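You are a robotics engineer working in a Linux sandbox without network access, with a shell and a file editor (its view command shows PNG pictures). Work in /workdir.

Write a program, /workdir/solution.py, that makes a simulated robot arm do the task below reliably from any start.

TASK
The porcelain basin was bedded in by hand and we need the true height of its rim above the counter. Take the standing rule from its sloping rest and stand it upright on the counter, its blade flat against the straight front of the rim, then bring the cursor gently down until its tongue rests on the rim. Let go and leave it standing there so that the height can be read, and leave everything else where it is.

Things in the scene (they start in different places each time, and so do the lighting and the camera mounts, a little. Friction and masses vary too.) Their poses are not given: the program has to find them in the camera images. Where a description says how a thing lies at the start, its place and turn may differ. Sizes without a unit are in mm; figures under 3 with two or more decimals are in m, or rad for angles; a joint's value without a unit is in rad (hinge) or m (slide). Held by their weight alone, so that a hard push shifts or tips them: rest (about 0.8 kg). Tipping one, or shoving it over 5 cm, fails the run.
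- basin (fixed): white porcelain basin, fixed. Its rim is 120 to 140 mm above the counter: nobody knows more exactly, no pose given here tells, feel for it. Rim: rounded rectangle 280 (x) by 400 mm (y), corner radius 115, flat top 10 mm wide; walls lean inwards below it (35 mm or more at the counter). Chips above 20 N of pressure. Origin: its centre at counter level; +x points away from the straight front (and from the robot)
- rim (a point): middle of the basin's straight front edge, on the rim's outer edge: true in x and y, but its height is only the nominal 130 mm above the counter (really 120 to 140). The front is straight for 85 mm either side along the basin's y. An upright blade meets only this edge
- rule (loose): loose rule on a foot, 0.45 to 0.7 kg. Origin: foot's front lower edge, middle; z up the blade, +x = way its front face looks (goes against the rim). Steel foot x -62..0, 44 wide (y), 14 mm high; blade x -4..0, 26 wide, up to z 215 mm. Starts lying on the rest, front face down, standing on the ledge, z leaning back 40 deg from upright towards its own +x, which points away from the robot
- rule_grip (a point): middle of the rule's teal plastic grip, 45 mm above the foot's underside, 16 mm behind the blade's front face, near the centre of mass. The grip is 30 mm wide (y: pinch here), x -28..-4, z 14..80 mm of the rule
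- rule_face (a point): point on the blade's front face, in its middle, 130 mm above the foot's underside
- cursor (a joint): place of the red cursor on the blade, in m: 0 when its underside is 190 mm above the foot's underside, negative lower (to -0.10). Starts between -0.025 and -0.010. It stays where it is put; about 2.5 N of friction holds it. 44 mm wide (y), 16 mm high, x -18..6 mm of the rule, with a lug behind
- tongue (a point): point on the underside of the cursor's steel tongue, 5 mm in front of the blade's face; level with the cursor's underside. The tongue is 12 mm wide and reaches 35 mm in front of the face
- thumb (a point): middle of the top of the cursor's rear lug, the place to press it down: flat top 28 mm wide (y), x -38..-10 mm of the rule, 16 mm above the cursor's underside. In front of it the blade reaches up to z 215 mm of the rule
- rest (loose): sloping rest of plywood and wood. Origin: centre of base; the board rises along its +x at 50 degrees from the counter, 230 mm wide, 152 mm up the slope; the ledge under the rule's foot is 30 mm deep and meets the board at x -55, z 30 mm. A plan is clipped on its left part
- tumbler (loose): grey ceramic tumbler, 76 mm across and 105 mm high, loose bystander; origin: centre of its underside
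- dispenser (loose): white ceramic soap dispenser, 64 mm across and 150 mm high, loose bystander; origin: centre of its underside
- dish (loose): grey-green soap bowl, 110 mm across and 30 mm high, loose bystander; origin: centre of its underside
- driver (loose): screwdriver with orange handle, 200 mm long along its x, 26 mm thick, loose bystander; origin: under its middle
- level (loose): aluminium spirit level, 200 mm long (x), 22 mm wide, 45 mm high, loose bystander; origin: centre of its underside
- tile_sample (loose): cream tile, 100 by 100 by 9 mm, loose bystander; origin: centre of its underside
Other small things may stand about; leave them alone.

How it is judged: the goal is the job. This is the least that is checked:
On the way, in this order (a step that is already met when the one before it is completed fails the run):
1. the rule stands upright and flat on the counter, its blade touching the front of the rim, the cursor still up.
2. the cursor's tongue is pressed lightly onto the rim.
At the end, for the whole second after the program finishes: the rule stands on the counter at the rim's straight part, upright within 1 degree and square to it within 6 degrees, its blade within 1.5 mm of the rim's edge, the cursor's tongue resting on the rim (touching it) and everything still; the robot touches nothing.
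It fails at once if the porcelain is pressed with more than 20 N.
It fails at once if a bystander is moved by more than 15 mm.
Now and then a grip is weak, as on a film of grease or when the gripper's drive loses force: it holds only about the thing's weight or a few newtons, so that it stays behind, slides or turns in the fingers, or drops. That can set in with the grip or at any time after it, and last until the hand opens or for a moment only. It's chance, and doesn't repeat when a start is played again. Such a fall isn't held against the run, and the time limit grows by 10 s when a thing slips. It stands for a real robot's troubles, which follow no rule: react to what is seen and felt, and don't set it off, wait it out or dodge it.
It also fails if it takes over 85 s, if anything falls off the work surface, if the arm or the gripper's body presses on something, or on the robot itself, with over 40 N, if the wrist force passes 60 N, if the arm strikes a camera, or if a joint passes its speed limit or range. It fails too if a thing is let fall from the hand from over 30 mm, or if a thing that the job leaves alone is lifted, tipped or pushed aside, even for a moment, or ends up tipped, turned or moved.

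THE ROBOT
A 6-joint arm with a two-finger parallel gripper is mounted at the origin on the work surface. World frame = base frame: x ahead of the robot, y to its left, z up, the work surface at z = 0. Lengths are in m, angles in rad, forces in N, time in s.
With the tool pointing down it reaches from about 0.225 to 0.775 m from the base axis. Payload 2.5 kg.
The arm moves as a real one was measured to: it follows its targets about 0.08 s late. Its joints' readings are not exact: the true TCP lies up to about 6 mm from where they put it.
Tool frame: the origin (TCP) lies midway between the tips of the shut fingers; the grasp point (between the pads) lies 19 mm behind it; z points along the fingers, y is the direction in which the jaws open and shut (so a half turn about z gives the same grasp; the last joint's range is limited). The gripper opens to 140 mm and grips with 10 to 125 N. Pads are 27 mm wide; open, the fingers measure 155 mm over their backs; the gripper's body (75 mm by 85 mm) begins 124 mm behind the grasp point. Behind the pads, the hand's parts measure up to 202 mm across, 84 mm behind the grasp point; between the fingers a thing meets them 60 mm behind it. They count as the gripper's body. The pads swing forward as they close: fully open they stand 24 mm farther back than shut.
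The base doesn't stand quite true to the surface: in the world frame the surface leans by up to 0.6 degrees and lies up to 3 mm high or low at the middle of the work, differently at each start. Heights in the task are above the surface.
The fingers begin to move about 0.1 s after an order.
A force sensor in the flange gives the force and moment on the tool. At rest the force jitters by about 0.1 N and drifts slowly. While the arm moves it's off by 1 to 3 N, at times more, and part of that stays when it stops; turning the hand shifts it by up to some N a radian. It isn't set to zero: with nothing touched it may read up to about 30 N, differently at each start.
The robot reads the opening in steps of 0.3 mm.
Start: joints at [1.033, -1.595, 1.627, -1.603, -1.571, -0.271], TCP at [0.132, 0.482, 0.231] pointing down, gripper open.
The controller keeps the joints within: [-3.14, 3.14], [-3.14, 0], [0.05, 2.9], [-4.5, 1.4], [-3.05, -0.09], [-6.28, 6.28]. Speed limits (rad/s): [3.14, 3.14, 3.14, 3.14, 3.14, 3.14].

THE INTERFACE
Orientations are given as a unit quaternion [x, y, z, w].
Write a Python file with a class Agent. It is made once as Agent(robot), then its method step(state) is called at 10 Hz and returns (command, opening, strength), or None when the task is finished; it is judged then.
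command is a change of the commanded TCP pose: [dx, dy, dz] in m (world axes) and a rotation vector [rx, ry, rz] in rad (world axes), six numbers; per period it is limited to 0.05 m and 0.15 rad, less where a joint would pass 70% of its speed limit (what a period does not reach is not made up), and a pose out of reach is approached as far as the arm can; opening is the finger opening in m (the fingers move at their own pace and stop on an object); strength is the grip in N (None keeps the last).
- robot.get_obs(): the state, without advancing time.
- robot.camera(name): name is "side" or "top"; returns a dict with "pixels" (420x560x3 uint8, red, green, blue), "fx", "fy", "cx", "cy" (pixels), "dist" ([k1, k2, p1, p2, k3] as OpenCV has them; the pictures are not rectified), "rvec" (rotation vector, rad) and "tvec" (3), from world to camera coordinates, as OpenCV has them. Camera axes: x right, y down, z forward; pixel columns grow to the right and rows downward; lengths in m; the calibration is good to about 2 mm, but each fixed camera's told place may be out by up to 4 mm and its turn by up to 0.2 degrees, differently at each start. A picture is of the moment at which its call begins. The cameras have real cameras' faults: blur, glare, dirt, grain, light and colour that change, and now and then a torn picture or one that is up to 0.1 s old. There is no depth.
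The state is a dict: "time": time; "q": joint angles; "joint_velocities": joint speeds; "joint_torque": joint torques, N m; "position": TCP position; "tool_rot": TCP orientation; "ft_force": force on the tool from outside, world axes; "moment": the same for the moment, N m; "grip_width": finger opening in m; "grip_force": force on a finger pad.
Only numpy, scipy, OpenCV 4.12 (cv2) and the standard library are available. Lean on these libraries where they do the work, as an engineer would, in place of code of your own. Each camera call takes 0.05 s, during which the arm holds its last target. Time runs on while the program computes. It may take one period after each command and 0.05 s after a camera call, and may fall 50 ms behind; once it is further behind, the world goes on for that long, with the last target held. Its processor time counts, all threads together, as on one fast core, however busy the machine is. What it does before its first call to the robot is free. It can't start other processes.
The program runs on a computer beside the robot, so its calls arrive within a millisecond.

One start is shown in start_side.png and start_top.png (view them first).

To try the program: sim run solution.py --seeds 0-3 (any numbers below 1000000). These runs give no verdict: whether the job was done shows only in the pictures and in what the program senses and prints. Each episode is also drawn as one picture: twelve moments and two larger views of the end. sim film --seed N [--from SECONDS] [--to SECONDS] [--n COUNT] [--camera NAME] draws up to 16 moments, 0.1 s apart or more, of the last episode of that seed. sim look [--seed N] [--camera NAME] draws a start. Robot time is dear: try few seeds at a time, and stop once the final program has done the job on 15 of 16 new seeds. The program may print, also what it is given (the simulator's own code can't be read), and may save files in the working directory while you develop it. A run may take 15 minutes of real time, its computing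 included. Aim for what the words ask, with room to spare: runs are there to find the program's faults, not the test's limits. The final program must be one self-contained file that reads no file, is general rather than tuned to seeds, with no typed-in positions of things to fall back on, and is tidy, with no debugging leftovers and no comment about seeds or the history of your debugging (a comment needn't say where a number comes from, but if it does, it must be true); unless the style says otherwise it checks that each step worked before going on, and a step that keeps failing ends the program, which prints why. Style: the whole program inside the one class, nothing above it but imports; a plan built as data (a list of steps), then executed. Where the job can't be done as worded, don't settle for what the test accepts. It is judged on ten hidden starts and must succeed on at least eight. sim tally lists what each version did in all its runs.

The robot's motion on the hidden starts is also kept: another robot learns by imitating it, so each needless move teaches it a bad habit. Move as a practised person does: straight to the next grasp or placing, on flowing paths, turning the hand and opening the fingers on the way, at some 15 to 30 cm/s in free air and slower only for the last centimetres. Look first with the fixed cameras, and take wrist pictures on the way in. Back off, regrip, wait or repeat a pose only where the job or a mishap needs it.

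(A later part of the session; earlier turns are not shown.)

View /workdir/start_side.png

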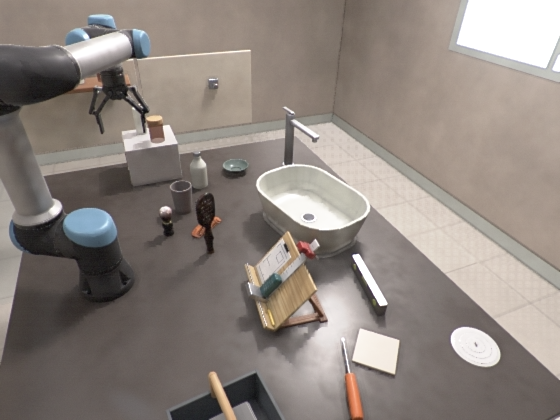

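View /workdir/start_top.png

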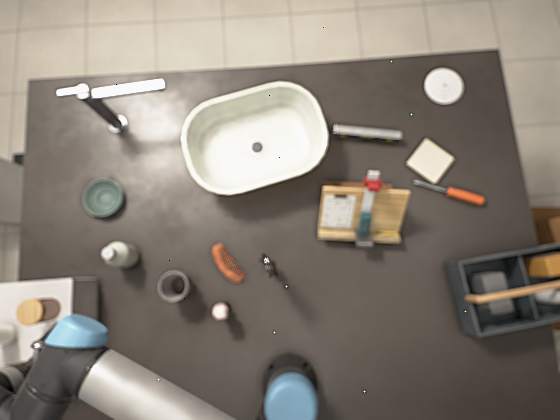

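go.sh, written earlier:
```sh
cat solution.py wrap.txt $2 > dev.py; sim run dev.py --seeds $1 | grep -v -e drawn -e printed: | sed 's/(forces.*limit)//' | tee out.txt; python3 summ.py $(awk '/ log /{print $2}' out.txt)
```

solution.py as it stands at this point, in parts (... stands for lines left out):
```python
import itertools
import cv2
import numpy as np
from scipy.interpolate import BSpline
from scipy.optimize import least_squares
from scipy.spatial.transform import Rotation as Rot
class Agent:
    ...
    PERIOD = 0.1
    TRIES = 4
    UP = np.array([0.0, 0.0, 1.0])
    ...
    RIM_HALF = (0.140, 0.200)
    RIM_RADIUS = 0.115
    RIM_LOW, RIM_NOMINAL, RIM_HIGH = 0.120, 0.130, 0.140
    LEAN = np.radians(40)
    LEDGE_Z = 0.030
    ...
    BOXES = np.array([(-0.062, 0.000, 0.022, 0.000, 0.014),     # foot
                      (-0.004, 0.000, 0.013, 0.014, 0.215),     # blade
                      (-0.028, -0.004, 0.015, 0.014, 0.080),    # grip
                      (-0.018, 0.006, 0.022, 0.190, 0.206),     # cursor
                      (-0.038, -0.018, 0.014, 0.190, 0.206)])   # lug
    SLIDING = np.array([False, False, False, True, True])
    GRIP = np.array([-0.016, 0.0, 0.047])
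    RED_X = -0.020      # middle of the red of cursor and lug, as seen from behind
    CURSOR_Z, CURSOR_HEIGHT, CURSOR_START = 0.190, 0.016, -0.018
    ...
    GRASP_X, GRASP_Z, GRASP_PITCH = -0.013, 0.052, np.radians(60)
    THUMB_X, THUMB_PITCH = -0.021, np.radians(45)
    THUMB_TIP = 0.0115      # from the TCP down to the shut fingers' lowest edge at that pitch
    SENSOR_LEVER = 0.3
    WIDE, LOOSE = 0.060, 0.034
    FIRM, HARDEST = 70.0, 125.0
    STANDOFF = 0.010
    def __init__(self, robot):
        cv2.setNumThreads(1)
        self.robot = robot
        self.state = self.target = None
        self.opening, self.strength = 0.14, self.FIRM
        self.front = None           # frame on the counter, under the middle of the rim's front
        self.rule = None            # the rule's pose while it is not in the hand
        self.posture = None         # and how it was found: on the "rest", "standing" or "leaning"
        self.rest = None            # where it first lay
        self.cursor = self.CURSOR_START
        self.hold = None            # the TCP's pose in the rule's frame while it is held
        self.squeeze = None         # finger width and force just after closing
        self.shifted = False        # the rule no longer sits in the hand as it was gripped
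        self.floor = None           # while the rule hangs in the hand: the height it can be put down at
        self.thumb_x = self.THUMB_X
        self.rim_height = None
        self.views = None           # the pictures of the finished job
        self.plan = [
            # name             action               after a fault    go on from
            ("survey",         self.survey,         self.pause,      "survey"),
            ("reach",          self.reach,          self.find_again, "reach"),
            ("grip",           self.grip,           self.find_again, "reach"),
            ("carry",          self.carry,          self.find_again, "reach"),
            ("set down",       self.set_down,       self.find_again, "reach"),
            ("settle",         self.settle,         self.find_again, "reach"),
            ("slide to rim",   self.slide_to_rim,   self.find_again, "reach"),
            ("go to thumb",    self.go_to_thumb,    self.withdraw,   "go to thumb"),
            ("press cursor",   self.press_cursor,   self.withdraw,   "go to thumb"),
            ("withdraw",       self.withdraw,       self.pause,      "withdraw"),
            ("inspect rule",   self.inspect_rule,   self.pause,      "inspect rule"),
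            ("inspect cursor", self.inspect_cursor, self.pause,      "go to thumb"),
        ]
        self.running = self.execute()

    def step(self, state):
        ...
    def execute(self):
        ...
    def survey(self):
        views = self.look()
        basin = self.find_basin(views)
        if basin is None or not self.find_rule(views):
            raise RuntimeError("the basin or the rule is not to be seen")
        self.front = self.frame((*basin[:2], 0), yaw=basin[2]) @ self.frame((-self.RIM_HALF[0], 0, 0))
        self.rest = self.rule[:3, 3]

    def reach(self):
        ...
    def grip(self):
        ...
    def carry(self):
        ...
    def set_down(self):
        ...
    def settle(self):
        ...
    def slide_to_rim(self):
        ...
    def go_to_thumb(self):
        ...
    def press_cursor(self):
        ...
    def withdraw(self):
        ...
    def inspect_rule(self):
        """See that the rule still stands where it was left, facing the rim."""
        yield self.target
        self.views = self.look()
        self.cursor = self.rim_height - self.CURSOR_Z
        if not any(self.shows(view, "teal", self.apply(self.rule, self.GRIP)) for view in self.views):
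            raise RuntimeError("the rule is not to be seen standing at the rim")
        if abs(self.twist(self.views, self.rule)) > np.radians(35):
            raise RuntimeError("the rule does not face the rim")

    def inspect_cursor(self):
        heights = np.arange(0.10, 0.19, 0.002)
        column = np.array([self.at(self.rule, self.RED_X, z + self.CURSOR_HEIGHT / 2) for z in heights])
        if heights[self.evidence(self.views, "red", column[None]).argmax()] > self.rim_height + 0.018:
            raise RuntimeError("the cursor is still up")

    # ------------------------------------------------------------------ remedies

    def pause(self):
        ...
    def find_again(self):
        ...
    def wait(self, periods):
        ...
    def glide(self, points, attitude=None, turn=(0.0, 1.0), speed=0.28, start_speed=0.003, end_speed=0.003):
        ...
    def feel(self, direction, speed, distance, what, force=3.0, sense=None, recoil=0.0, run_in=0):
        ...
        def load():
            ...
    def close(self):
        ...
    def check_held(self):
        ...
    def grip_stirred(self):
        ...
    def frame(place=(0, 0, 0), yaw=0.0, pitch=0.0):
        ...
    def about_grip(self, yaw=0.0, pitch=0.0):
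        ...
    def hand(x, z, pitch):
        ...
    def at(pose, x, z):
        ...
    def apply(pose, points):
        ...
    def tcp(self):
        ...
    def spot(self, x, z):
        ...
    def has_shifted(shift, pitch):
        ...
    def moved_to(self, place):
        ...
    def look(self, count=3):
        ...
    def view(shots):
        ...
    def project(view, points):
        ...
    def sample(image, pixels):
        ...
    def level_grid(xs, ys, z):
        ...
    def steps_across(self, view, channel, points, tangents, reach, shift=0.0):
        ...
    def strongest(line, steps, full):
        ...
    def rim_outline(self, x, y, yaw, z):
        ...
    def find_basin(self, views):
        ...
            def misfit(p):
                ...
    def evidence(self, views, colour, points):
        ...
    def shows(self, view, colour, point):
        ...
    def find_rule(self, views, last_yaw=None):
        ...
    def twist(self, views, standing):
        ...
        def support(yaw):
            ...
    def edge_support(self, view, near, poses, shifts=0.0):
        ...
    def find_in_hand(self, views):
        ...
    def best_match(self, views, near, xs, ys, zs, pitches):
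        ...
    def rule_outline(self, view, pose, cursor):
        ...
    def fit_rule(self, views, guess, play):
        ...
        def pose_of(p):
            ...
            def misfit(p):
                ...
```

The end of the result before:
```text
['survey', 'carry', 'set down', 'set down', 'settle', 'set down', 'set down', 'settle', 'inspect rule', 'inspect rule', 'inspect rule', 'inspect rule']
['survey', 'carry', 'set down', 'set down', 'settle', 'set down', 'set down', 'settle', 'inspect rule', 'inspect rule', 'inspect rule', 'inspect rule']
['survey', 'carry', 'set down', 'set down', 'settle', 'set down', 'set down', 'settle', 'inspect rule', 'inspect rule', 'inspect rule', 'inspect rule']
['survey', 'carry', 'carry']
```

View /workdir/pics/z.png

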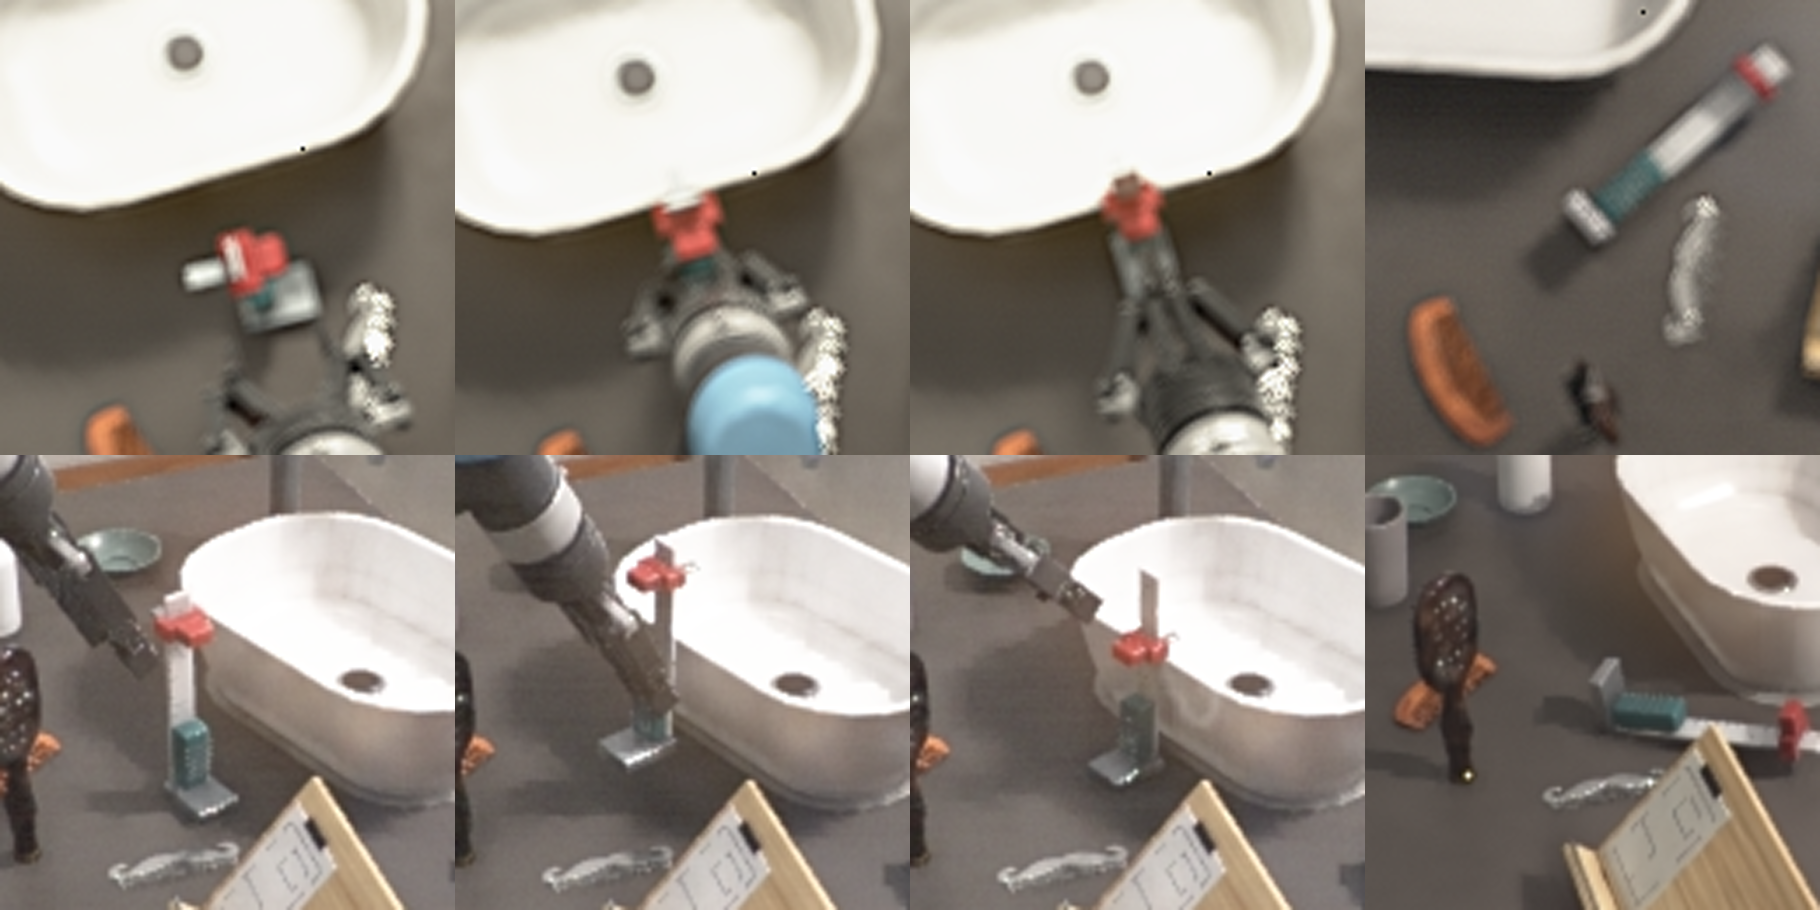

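```bash
cd /workdir; python3 - <<'E'
s=open('solution.py').read()
a=s.index('''        if not any(self.shows(view, "teal", self.apply(self.rule''');b=s.index('''        if abs(self.twist(self.views''')
s=s[:a]+'''        heights = np.arange(0.10, 0.19, 0.002)
        column = np.array([self.at(self.rule, self.RED_X, z + self.CURSOR_HEIGHT / 2) for z in heights])
        best = self.evidence(self.views, "red", column[None]).argmax()
        self.seen_height = heights[best]
        if not any(self.shows(view, "red", column[best]) for view in self.views):
            raise RuntimeError("the rule is not to be seen standing at the rim")
'''+s[b:]
a=s.index('''    def inspect_cursor''');b=s.index('''            raise RuntimeError("the cursor is still up")''')
s=s[:a]+'''    def inspect_cursor(self):
        if self.seen_height > self.rim_height + 0.018:
'''+s[b:]
s=s.replace("        self.views = self.look()\n","        views = self.look()\n")
s=s.replace("        self.rim_height = None\n        self.views = None           # the pictures of the finished job\n","        self.rim_height = None      # where the cursor was felt to stop\n        self.seen_height = None     # and where it was then seen\n").replace("self.views","views")
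open('solution.py','w').write(s)
E
echo 'Agent.THUMB_X=-0.009' > i2.txt; sh go.sh 29 i2.txt;  echo 'Agent.THUMB_X=-0.050' > i2.txt; sh go.sh 30 i2.txt; sed -n 1,400p solution.py
```

```text
seed 29: ran (29.77 s, 0.17 s of it while the program computed)
  peaks : {'wrist_N': 30.8, 'joint_speed': 0.31}
    log 26637
    press cursor: something is in the way
    done: the rule stands at the rim, felt at about 125 mm; read the exact height off its scale
1 run
26637: reach 5.6s pk 4/6 end 0.3/-0.1| carry 3.1| set d 2.3s pk 3/15 end 1.2/8.1| slide 4.8s pk 6/5 end 3.0/2.9| go to 1.6| press 1.4| go to 0.7| press 6.2s pk 2/6 end 1.9/5.3| 3
seed 30: ran (39.74 s, 0.24 s of it while the program computed)
  peaks : {'wrist_N': 13.65, 'joint_speed': 0.32}
    log 41168
    press cursor: did not feel the rim under the tongue
    done: the rule stands at the rim, felt at about 125 mm; read the exact height off its scale
1 run
41168: reach 6.1s pk 4/8 end 1.6/-0.9| carry 3.0| set d 2.3s pk 3/14 end 0.8/7.3| slide 6.3s pk 6/4 end 3.9/1.9| go to 1.5| press 9.6s pk 1/1 end 0.9/0.2| go to 0.9| press 5.9s pk 3/4 end 2.5/3.8| 3
import itertools

import cv2
import numpy as np
from scipy.interpolate import BSpline
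from scipy.optimize import least_squares
from scipy.spatial.transform import Rotation as Rot


class Agent:
    """Stands the rule against the basin's rim and presses its cursor down onto the rim.

    Poses are 4x4 matrices. A step of the plan yields one target pose per period (unless it only
    looks), raises RuntimeError if it did not work, and may return the name of a step to skip to.
    """

    PERIOD = 0.1
    TRIES = 4
    UP = np.array([0.0, 0.0, 1.0])

    # The basin and the rest.
    RIM_HALF = (0.140, 0.200)
    RIM_RADIUS = 0.115
    RIM_LOW, RIM_NOMINAL, RIM_HIGH = 0.120, 0.130, 0.140
    LEAN = np.radians(40)
    LEDGE_Z = 0.030

    # The rule in its own frame, as boxes (x0, x1, half width, z0, z1).
    BOXES = np.array([(-0.062, 0.000, 0.022, 0.000, 0.014),     # foot
                      (-0.004, 0.000, 0.013, 0.014, 0.215),     # blade
                      (-0.028, -0.004, 0.015, 0.014, 0.080),    # grip
                      (-0.018, 0.006, 0.022, 0.190, 0.206),     # cursor
                      (-0.038, -0.018, 0.014, 0.190, 0.206)])   # lug
    SLIDING = np.array([False, False, False, True, True])
    GRIP = np.array([-0.016, 0.0, 0.047])
    RED_X = -0.020      # middle of the red of cursor and lug, as seen from behind
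    CURSOR_Z, CURSOR_HEIGHT, CURSOR_START = 0.190, 0.016, -0.018

    # The hand on the rule: TCP (x, z) in the rule's frame, fingers' pitch below its x axis.
    # The steep pitch keeps the wrist high over the counter and the hand's body off the lug.
    GRASP_X, GRASP_Z, GRASP_PITCH = -0.013, 0.052, np.radians(60)
    THUMB_X, THUMB_PITCH = -0.021, np.radians(45)
    THUMB_TIP = 0.0115      # from the TCP down to the shut fingers' lowest edge at that pitch
    SENSOR_LEVER = 0.3
    WIDE, LOOSE = 0.060, 0.034
    FIRM, HARDEST = 70.0, 125.0
    STANDOFF = 0.010

    def __init__(self, robot):
        cv2.setNumThreads(1)
        self.robot = robot
        self.state = self.target = None
        self.opening, self.strength = 0.14, self.FIRM
        self.front = None           # frame on the counter, under the middle of the rim's front
        self.rule = None            # the rule's pose while it is not in the hand
        self.posture = None         # and how it was found: on the "rest", "standing" or "leaning"
        self.rest = None            # where it first lay
        self.cursor = self.CURSOR_START
        self.hold = None            # the TCP's pose in the rule's frame while it is held
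        self.squeeze = None         # finger width and force just after closing
        self.shifted = False        # the rule no longer sits in the hand as it was gripped
        self.floor = None           # while the rule hangs in the hand: the height it can be put down at
        self.thumb_x = self.THUMB_X
        self.rim_height = None      # where the cursor was felt to stop
        self.seen_height = None     # and where it was then seen
        self.plan = [
            # name             action               after a fault    go on from
            ("survey",         self.survey,         self.pause,      "survey"),
            ("reach",          self.reach,          self.find_again, "reach"),
            ("grip",           self.grip,           self.find_again, "reach"),
            ("carry",          self.carry,          self.find_again, "reach"),
            ("set down",       self.set_down,       self.find_again, "reach"),
            ("settle",         self.settle,         self.find_again, "reach"),
            ("slide to rim",   self.slide_to_rim,   self.find_again, "reach"),
            ("go to thumb",    self.go_to_thumb,    self.withdraw,   "go to thumb"),
            ("press cursor",   self.press_cursor,   self.withdraw,   "go to thumb"),
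            ("withdraw",       self.withdraw,       self.pause,      "withdraw"),
            ("inspect rule",   self.inspect_rule,   self.pause,      "inspect rule"),
            ("inspect cursor", self.inspect_cursor, self.pause,      "go to thumb"),
        ]
        self.running = self.execute()

    def step(self, state):
        self.state = state
        if self.target is None:
            self.target = self.tcp()
        pose = next(self.running, None)
        if pose is None:
            return None
        turn = Rot.from_matrix(pose[:3, :3] @ self.target[:3, :3].T).as_rotvec()
        command = np.r_[pose[:3, 3] - self.target[:3, 3], turn]
        self.target = pose
        return command, self.opening, self.strength

    def execute(self):
        names = [name for name, *_ in self.plan]
        faults = dict.fromkeys(names, 0)
        index = 0
        while index < len(self.plan):
            name, action, remedy, resume = self.plan[index]
            try:
                skip_to = yield from action() or ()
                index = names.index(skip_to) if skip_to else index + 1
                continue
            except RuntimeError as fault:
                print(f"{name}: {fault}")
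            faults[name] += 1
            if faults[name] >= self.TRIES:
                print(f"stopping: '{name}' failed {self.TRIES} times")
                return
            try:
                yield from remedy()
            except RuntimeError as fault:
                print(f"stopping: {fault}")
                return
            index = names.index(resume)
        print(f"done: the rule stands at the rim, felt at about {1000 * self.rim_height:.0f} mm; "
              "read the exact height off its scale")

    # ------------------------------------------------------------------ steps

    def survey(self):
        views = self.look()
        basin = self.find_basin(views)
        if basin is None or not self.find_rule(views):
            raise RuntimeError("the basin or the rule is not to be seen")
        self.front = self.frame((*basin[:2], 0), yaw=basin[2]) @ self.frame((-self.RIM_HALF[0], 0, 0))
        self.rest = self.rule[:3, 3]

    def reach(self):
        """Bring the fingers astride the grip; on the rest, the board's touch fixes their depth."""
        rule, start = self.rule, self.target[:3, 3]
        above, points = self.at(rule, -0.085, 0.15), []
        grasp = rule @ self.hand(self.GRASP_X, self.GRASP_Z, self.GRASP_PITCH)
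        way = np.linalg.norm((above - start)[:2])
        if way > 0.3:
            middle = (start + above) / 2
            middle[:2] *= min(1.8, 0.5 / np.linalg.norm(middle[:2]))
            points = [start + 0.15 * (middle - start) + 0.07 * self.UP, (*middle[:2], 0.31), (*above[:2], 0.32)]
        elif way > 0.05 or grasp[:3, 1] @ self.target[:3, 1] < 0.9:
            points = [(*start[:2], 0.3), (*above[:2], 0.32), above + 0.1 * self.UP]
        points += [self.at(rule, -0.06, 0.10), self.at(rule, -0.036, self.GRASP_Z + 0.003)]
        self.opening = self.WIDE
        if self.posture != "rest":
            self.opening += 0.01
            yield from self.glide(points + [grasp[:3, 3]], grasp, turn=(0.05, 0.55))
            return
        yield from self.glide(points + [self.at(rule, -0.020, self.GRASP_Z)], grasp, turn=(0.03, 0.8), end_speed=0.012)
        touch = yield from self.feel(rule[:3, 0], 0.009, 0.025, "the board behind the rule", recoil=0.5)
        yield self.moved_to(touch - 0.005 * rule[:3, 0])

    def grip(self):
        """Pinch the grip. A rule that already stands square before the rim need not be carried."""
        yield from self.close()
        self.hold, self.shifted = self.hand(self.GRASP_X, self.GRASP_Z, self.GRASP_PITCH), False
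        place = np.linalg.inv(self.front) @ self.rule
        in_place = place[0, 0] > np.cos(np.radians(3)) and place[0, 3] > -0.06 and abs(place[1, 3]) < 0.05
        return "slide to rim" if in_place else None

    def carry(self):
        """Lift the rule over the rest, turning it upright, and bring it down in front of the rim."""
        gripped, start = self.target, self.target[:3, 3]
        points = [start + 0.07 * self.UP, (*start[:2], 0.25), (*(start + self.spot(-0.06, 0))[:2] / 2, 0.26),
                  self.spot(-0.05, 0.2), self.spot(-0.045, 0.11), self.spot(-0.035, 0.05)]
        self.floor = self.rule[2, 3]
        for pose in self.glide(points, self.front @ self.hold, turn=(0.08, 0.7), end_speed=0.03):
            yield pose
            over_start = np.linalg.norm((self.state["position"] - start)[:2]) < 0.01
            if not over_start:
                self.floor = 0.0
            if self.grip_stirred():
                self.strength = self.HARDEST
                if over_start:
                    break
        else:
            return
        if self.target[2, 3] > start[2] + 0.04:
            for pose in self.glide([start + 0.035 * self.UP], gripped, end_speed=0.01):
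                self.check_held()
                yield pose
        raise RuntimeError("the grip gave way on lifting")

    def set_down(self):
        """See how the rule sits in the hand, then lower it onto the counter just short of the rim."""
        yield self.target
        stirred = self.grip_stirred() or self.strength > self.FIRM
        shift, pitch = self.find_in_hand(self.look(3 if stirred else 1))
        if not stirred and self.has_shifted(shift, pitch):
            shift, pitch = self.find_in_hand(self.look())
        self.shifted = self.has_shifted(shift, pitch)
        standoff, height = self.STANDOFF, 0.012 + max(0.0, -shift[2])
        if self.posture == "leaning":
            # Picked up after a fall, it may face any way: stand it well clear, to be gripped afresh.
            self.shifted, standoff, height = True, 0.05, height + 0.01
        if stirred or self.shifted or self.posture != "rest":
            standoff += 0.008 + max(0.0, shift[0]) + 0.1 * abs(pitch)
            height += 0.006 + 0.05 * abs(pitch)
        yield from self.glide([self.spot(-standoff - 0.002, height + 0.01), self.spot(-standoff, height)],
                              self.front @ self.hold, speed=0.12, end_speed=0.012)
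        touch = yield from self.feel(-self.UP, 0.012, height + 0.015, "the counter under the rule")
        self.floor = None
        self.check_held()
        self.shifted |= touch[2] > self.spot(0, 0.009)[2]
        yield self.moved_to(touch)

    def settle(self):
        """Ease the fingers so that the foot lies truly flat, then hold the rule as it stands."""
        self.opening = self.LOOSE
        yield from self.wait(3)
        if self.shifted:
            raise RuntimeError("the rule does not sit right in the hand")
        yield from self.close()

    def slide_to_rim(self):
        """Slide the rule forward until its blade meets the rim, slowly because that contact is very stiff."""
        forward = self.front[:3, 0]
        extra = (self.spot(-self.STANDOFF, 0) - self.target[:3, 3]) @ forward
        if abs(extra) > 0.003:
            yield from self.glide([self.target[:3, 3] + (extra - 0.002) * forward], speed=0.02)
        for pose in self.feel(forward, 0.003, self.STANDOFF + 0.016, "the rim before the blade", recoil=0.5, run_in=3):
            yield pose
            if self.grip_stirred():
                raise RuntimeError("the grip gave way while sliding")
        yield from self.wait(3)
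        self.rule, self.hold = self.tcp() @ np.linalg.inv(self.hold), None
        self.opening = 0.05
        yield from self.wait(2)

    def go_to_thumb(self):
        """Leave the grip and come round the lug to just above it, shutting the fingers on the way."""
        rule = self.rule
        points = [self.at(rule, x, z) for x, z in
                  ((-0.05, 0.11), (-0.07, 0.16), (-0.07, 0.225), (self.thumb_x - 0.005, 0.232))]
        points = [point for point in points if point[2] > self.target[2, 3]] + [self.at(rule, self.thumb_x, 0.219)]
        for pose in self.glide(points, rule @ self.hand(0, 0, self.THUMB_PITCH), turn=(0.15, 0.8),
                               speed=0.2, end_speed=0.035):
            if pose[2, 3] > rule[2, 3] + 0.105:
                self.opening = 0.0
            yield pose

    def press_cursor(self):
        """Run the cursor down to above the highest possible rim, then creep until its tongue lands."""
        tip, slow_from = self.CURSOR_HEIGHT + self.THUMB_TIP, self.RIM_HIGH + 0.009
        correction = -0.005     # stopped early, the fingers have met the blade's top
        try:
            yield from self.glide([self.at(self.rule, self.thumb_x, slow_from + tip)],
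                                  speed=0.035, start_speed=0.035, end_speed=0.007)
            correction = 0.006  # never stopped, they have passed behind the lug
            # With the fingertips sticking on the lug, the load builds up along the fingers.
            touch = yield from self.feel(-self.UP, 0.006, slow_from - self.RIM_LOW + 0.015, "the rim under the tongue",
                                         force=4.5, sense=self.target[:3, 2], recoil=0.3)
        except RuntimeError:
            self.thumb_x += correction
            raise
        self.rim_height = touch[2] - self.rule[2, 3] - tip
        yield from self.wait(3)

    def withdraw(self):
        start = self.target[:3, 3]
        yield from self.glide([start + 0.025 * self.UP, start + 0.045 * self.UP - 0.05 * self.front[:3, 0]], speed=0.15)

    def inspect_rule(self):
        """See that the rule still stands where it was left, facing the rim."""
        yield self.target
        views = self.look()
        self.cursor = self.rim_height - self.CURSOR_Z
        heights = np.arange(0.10, 0.19, 0.002)
        column = np.array([self.at(self.rule, self.RED_X, z + self.CURSOR_HEIGHT / 2) for z in heights])
        best = self.evidence(views, "red", column[None]).argmax()
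        self.seen_height = heights[best]
        if not any(self.shows(view, "red", column[best]) for view in views):
            raise RuntimeError("the rule is not to be seen standing at the rim")
        if abs(self.twist(views, self.rule)) > np.radians(35):
            raise RuntimeError("the rule does not face the rim")

    def inspect_cursor(self):
        if self.seen_height > self.rim_height + 0.018:
            raise RuntimeError("the cursor is still up")

    # ------------------------------------------------------------------ remedies

    def pause(self):
        yield from self.wait(2)

    def find_again(self):
        """Put the rule down if it is still in the hand, let go, stand back and look for it."""
        if self.floor is not None and self.state["grip_width"] > 0.02:
            yield self.target
            height = (self.tcp() @ np.linalg.inv(self.hold))[2, 3] - self.floor
            try:
                yield from self.feel(-self.UP, 0.011, height + 0.002, "support under the rule")
            except RuntimeError as fault:
                print(f"lowered all the way, but {fault}")
        self.hold = self.floor = None
        self.opening, self.strength = self.WIDE, self.FIRM
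        yield from self.wait(2)
        start, back = self.target[:3, 3], -self.target[:3, 2]
        yaw = np.arctan2(self.target[0, 1], -self.target[1, 1])
        yield from self.glide([start + back * max(0.02, (0.19 - start[2]) / back[2])])
        yield self.target
        if not self.find_rule(self.look(), yaw):
            raised = self.moved_to((*self.target[:2, 3], 0.32))
            halfway, aside = (self.frame(yaw=angle) @ raised for angle in (0.35, 0.7))
            yield from self.glide([raised[:3, 3], halfway[:3, 3], aside[:3, 3]], aside)
            yield self.target
            if not self.find_rule(self.look(), yaw):
                raise RuntimeError("the rule has fallen over or is out of sight, so it cannot be gripped safely")
        if self.rule[:3, 1] @ self.front[:3, 1] < np.cos(np.radians(115)):
            raise RuntimeError("the rule has its back to the basin, where the hand cannot get behind it")
        if self.CURSOR_Z + self.cursor < self.RIM_HIGH + 0.008:
            raise RuntimeError("the cursor has been knocked down too far to pass over the rim")

    # ------------------------------------------------------------------ motion and touch

    def wait(self, periods):
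        for _ in range(periods):
            yield self.target

    def glide(self, points, attitude=None, turn=(0.0, 1.0), speed=0.28, start_speed=0.003, end_speed=0.003):
        """Follow the spline with these control points, taking up `attitude` over the share `turn` of it."""
        points = np.vstack([self.target[:3, 3], *points])
        degree = min(3, len(points) - 1)
        knots = np.r_[[0] * degree, np.linspace(0, 1, len(points) - degree + 1), [1] * degree]
        path = BSpline(knots, points, degree)(np.linspace(0, 1, 200))
        s = np.r_[0, np.cumsum(np.linalg.norm(np.diff(path, axis=0), axis=1) + 1e-9)]
        first = self.target[:3, :3]
        rotvec = np.zeros(3) if attitude is None else Rot.from_matrix(attitude[:3, :3] @ first.T).as_rotvec()
        speed = min(speed, 0.7 * s[-1] * (turn[1] - turn[0]) / (np.linalg.norm(rotvec) + 1e-9))
        v = np.minimum(speed, np.sqrt(np.minimum(start_speed ** 2 + 1.0 * s, end_speed ** 2 + 0.6 * (s[-1] - s))))
        t = np.r_[0, np.cumsum(2 * np.diff(s) / (v[1:] + v[:-1]))]
        forces = []
        for done in np.interp(np.linspace(0, t[-1], int(t[-1] / self.PERIOD) + 2)[1:], t, s):
            share = np.clip((done / s[-1] - turn[0]) / (turn[1] - turn[0]), 0, 1)
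            pose = np.eye(4)
            pose[:3, :3] = Rot.from_rotvec(rotvec * share ** 2 * (3 - 2 * share)).as_matrix() @ first
            pose[:3, 3] = [np.interp(done, s, column) for column in path.T]
            move = pose[:3, 3] - self.target[:3, 3]
            yield pose
            forces.append(self.state["ft_force"])
            if len(forces) > 3 and (forces[-3] - forces[-1]) @ move > 12.0 * np.linalg.norm(move):
                yield self.moved_to(self.state["position"] - 0.5 * move)
                raise RuntimeError("something is in the way")

    def feel(self, direction, speed, distance, what, force=3.0, sense=None, recoil=0.0, run_in=0):
        """Creep until `force` resists along `sense`, and return the TCP's place then.

        The moment shows a side load on the long hand more cleanly than the force does, and a
        touch is confirmed after stopping, as the sensor errs while the arm moves. Since the arm
        lags, the share `recoil` of the last move is taken back. For the first `run_in` periods,
        sliding friction may build up without counting as a touch.
        """
        sense = direction if sense is None else sense
        axis = np.cross(self.SENSOR_LEVER * self.target[:3, 2], -sense)
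        axis /= max(axis @ axis, 0.02)

        def load():
            return np.array([-self.state["ft_force"] @ sense, self.state["moment"] @ axis])

        start, free, doubts = self.target[:3, 3], [load()], 0
        for period in itertools.count():
            if (self.target[:3, 3] - start) @ direction > distance:
                raise RuntimeError(f"did not feel {what}")
            move = direction * speed * self.PERIOD / (3 if doubts else 1)
            yield self.moved_to(self.target[:3, 3] + move)
            base = np.median(free[-8:], axis=0) + (6.0 if period < run_in else 0.0)
            if np.any(load() - base > force):
                touch = self.state["position"]
                yield self.moved_to(self.target[:3, 3] - recoil * move)
                if np.any(load() - base > 0.8 * force) and load()[0] - base[0] > 1.0:
                    return touch
            if period == run_in - 1 or doubts > 5:
                free, doubts = [load()], 0
            elif np.any(load() - base > (2.0, 0.8)):
                doubts += 1
            elif period >= run_in:
                free.append(load())
                doubts = 0

    def close(self):
        self.strength = self.FIRM
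        while self.opening > 0.024:
            self.opening = min(self.opening, self.state["grip_width"]) - 0.012
            yield self.target
        self.opening = 0.0
        for _ in range(6):
            yield self.target
            if self.state["grip_force"] > 0.9 * self.FIRM:
                break
        else:
            raise RuntimeError("the fingers have no firm hold")
        self.squeeze = self.state["grip_width"], self.state["grip_force"]
        if not 0.022 < self.state["grip_width"] < 0.033:
            raise RuntimeError("the fingers did not close on the grip")

    def check_held(self):
        if self.state["grip_width"] < 0.02:
            raise RuntimeError("the rule has slipped out of the hand")

    def grip_stirred(self):
        """Whether the fingers' width or force has changed since they closed on the rule."""
```

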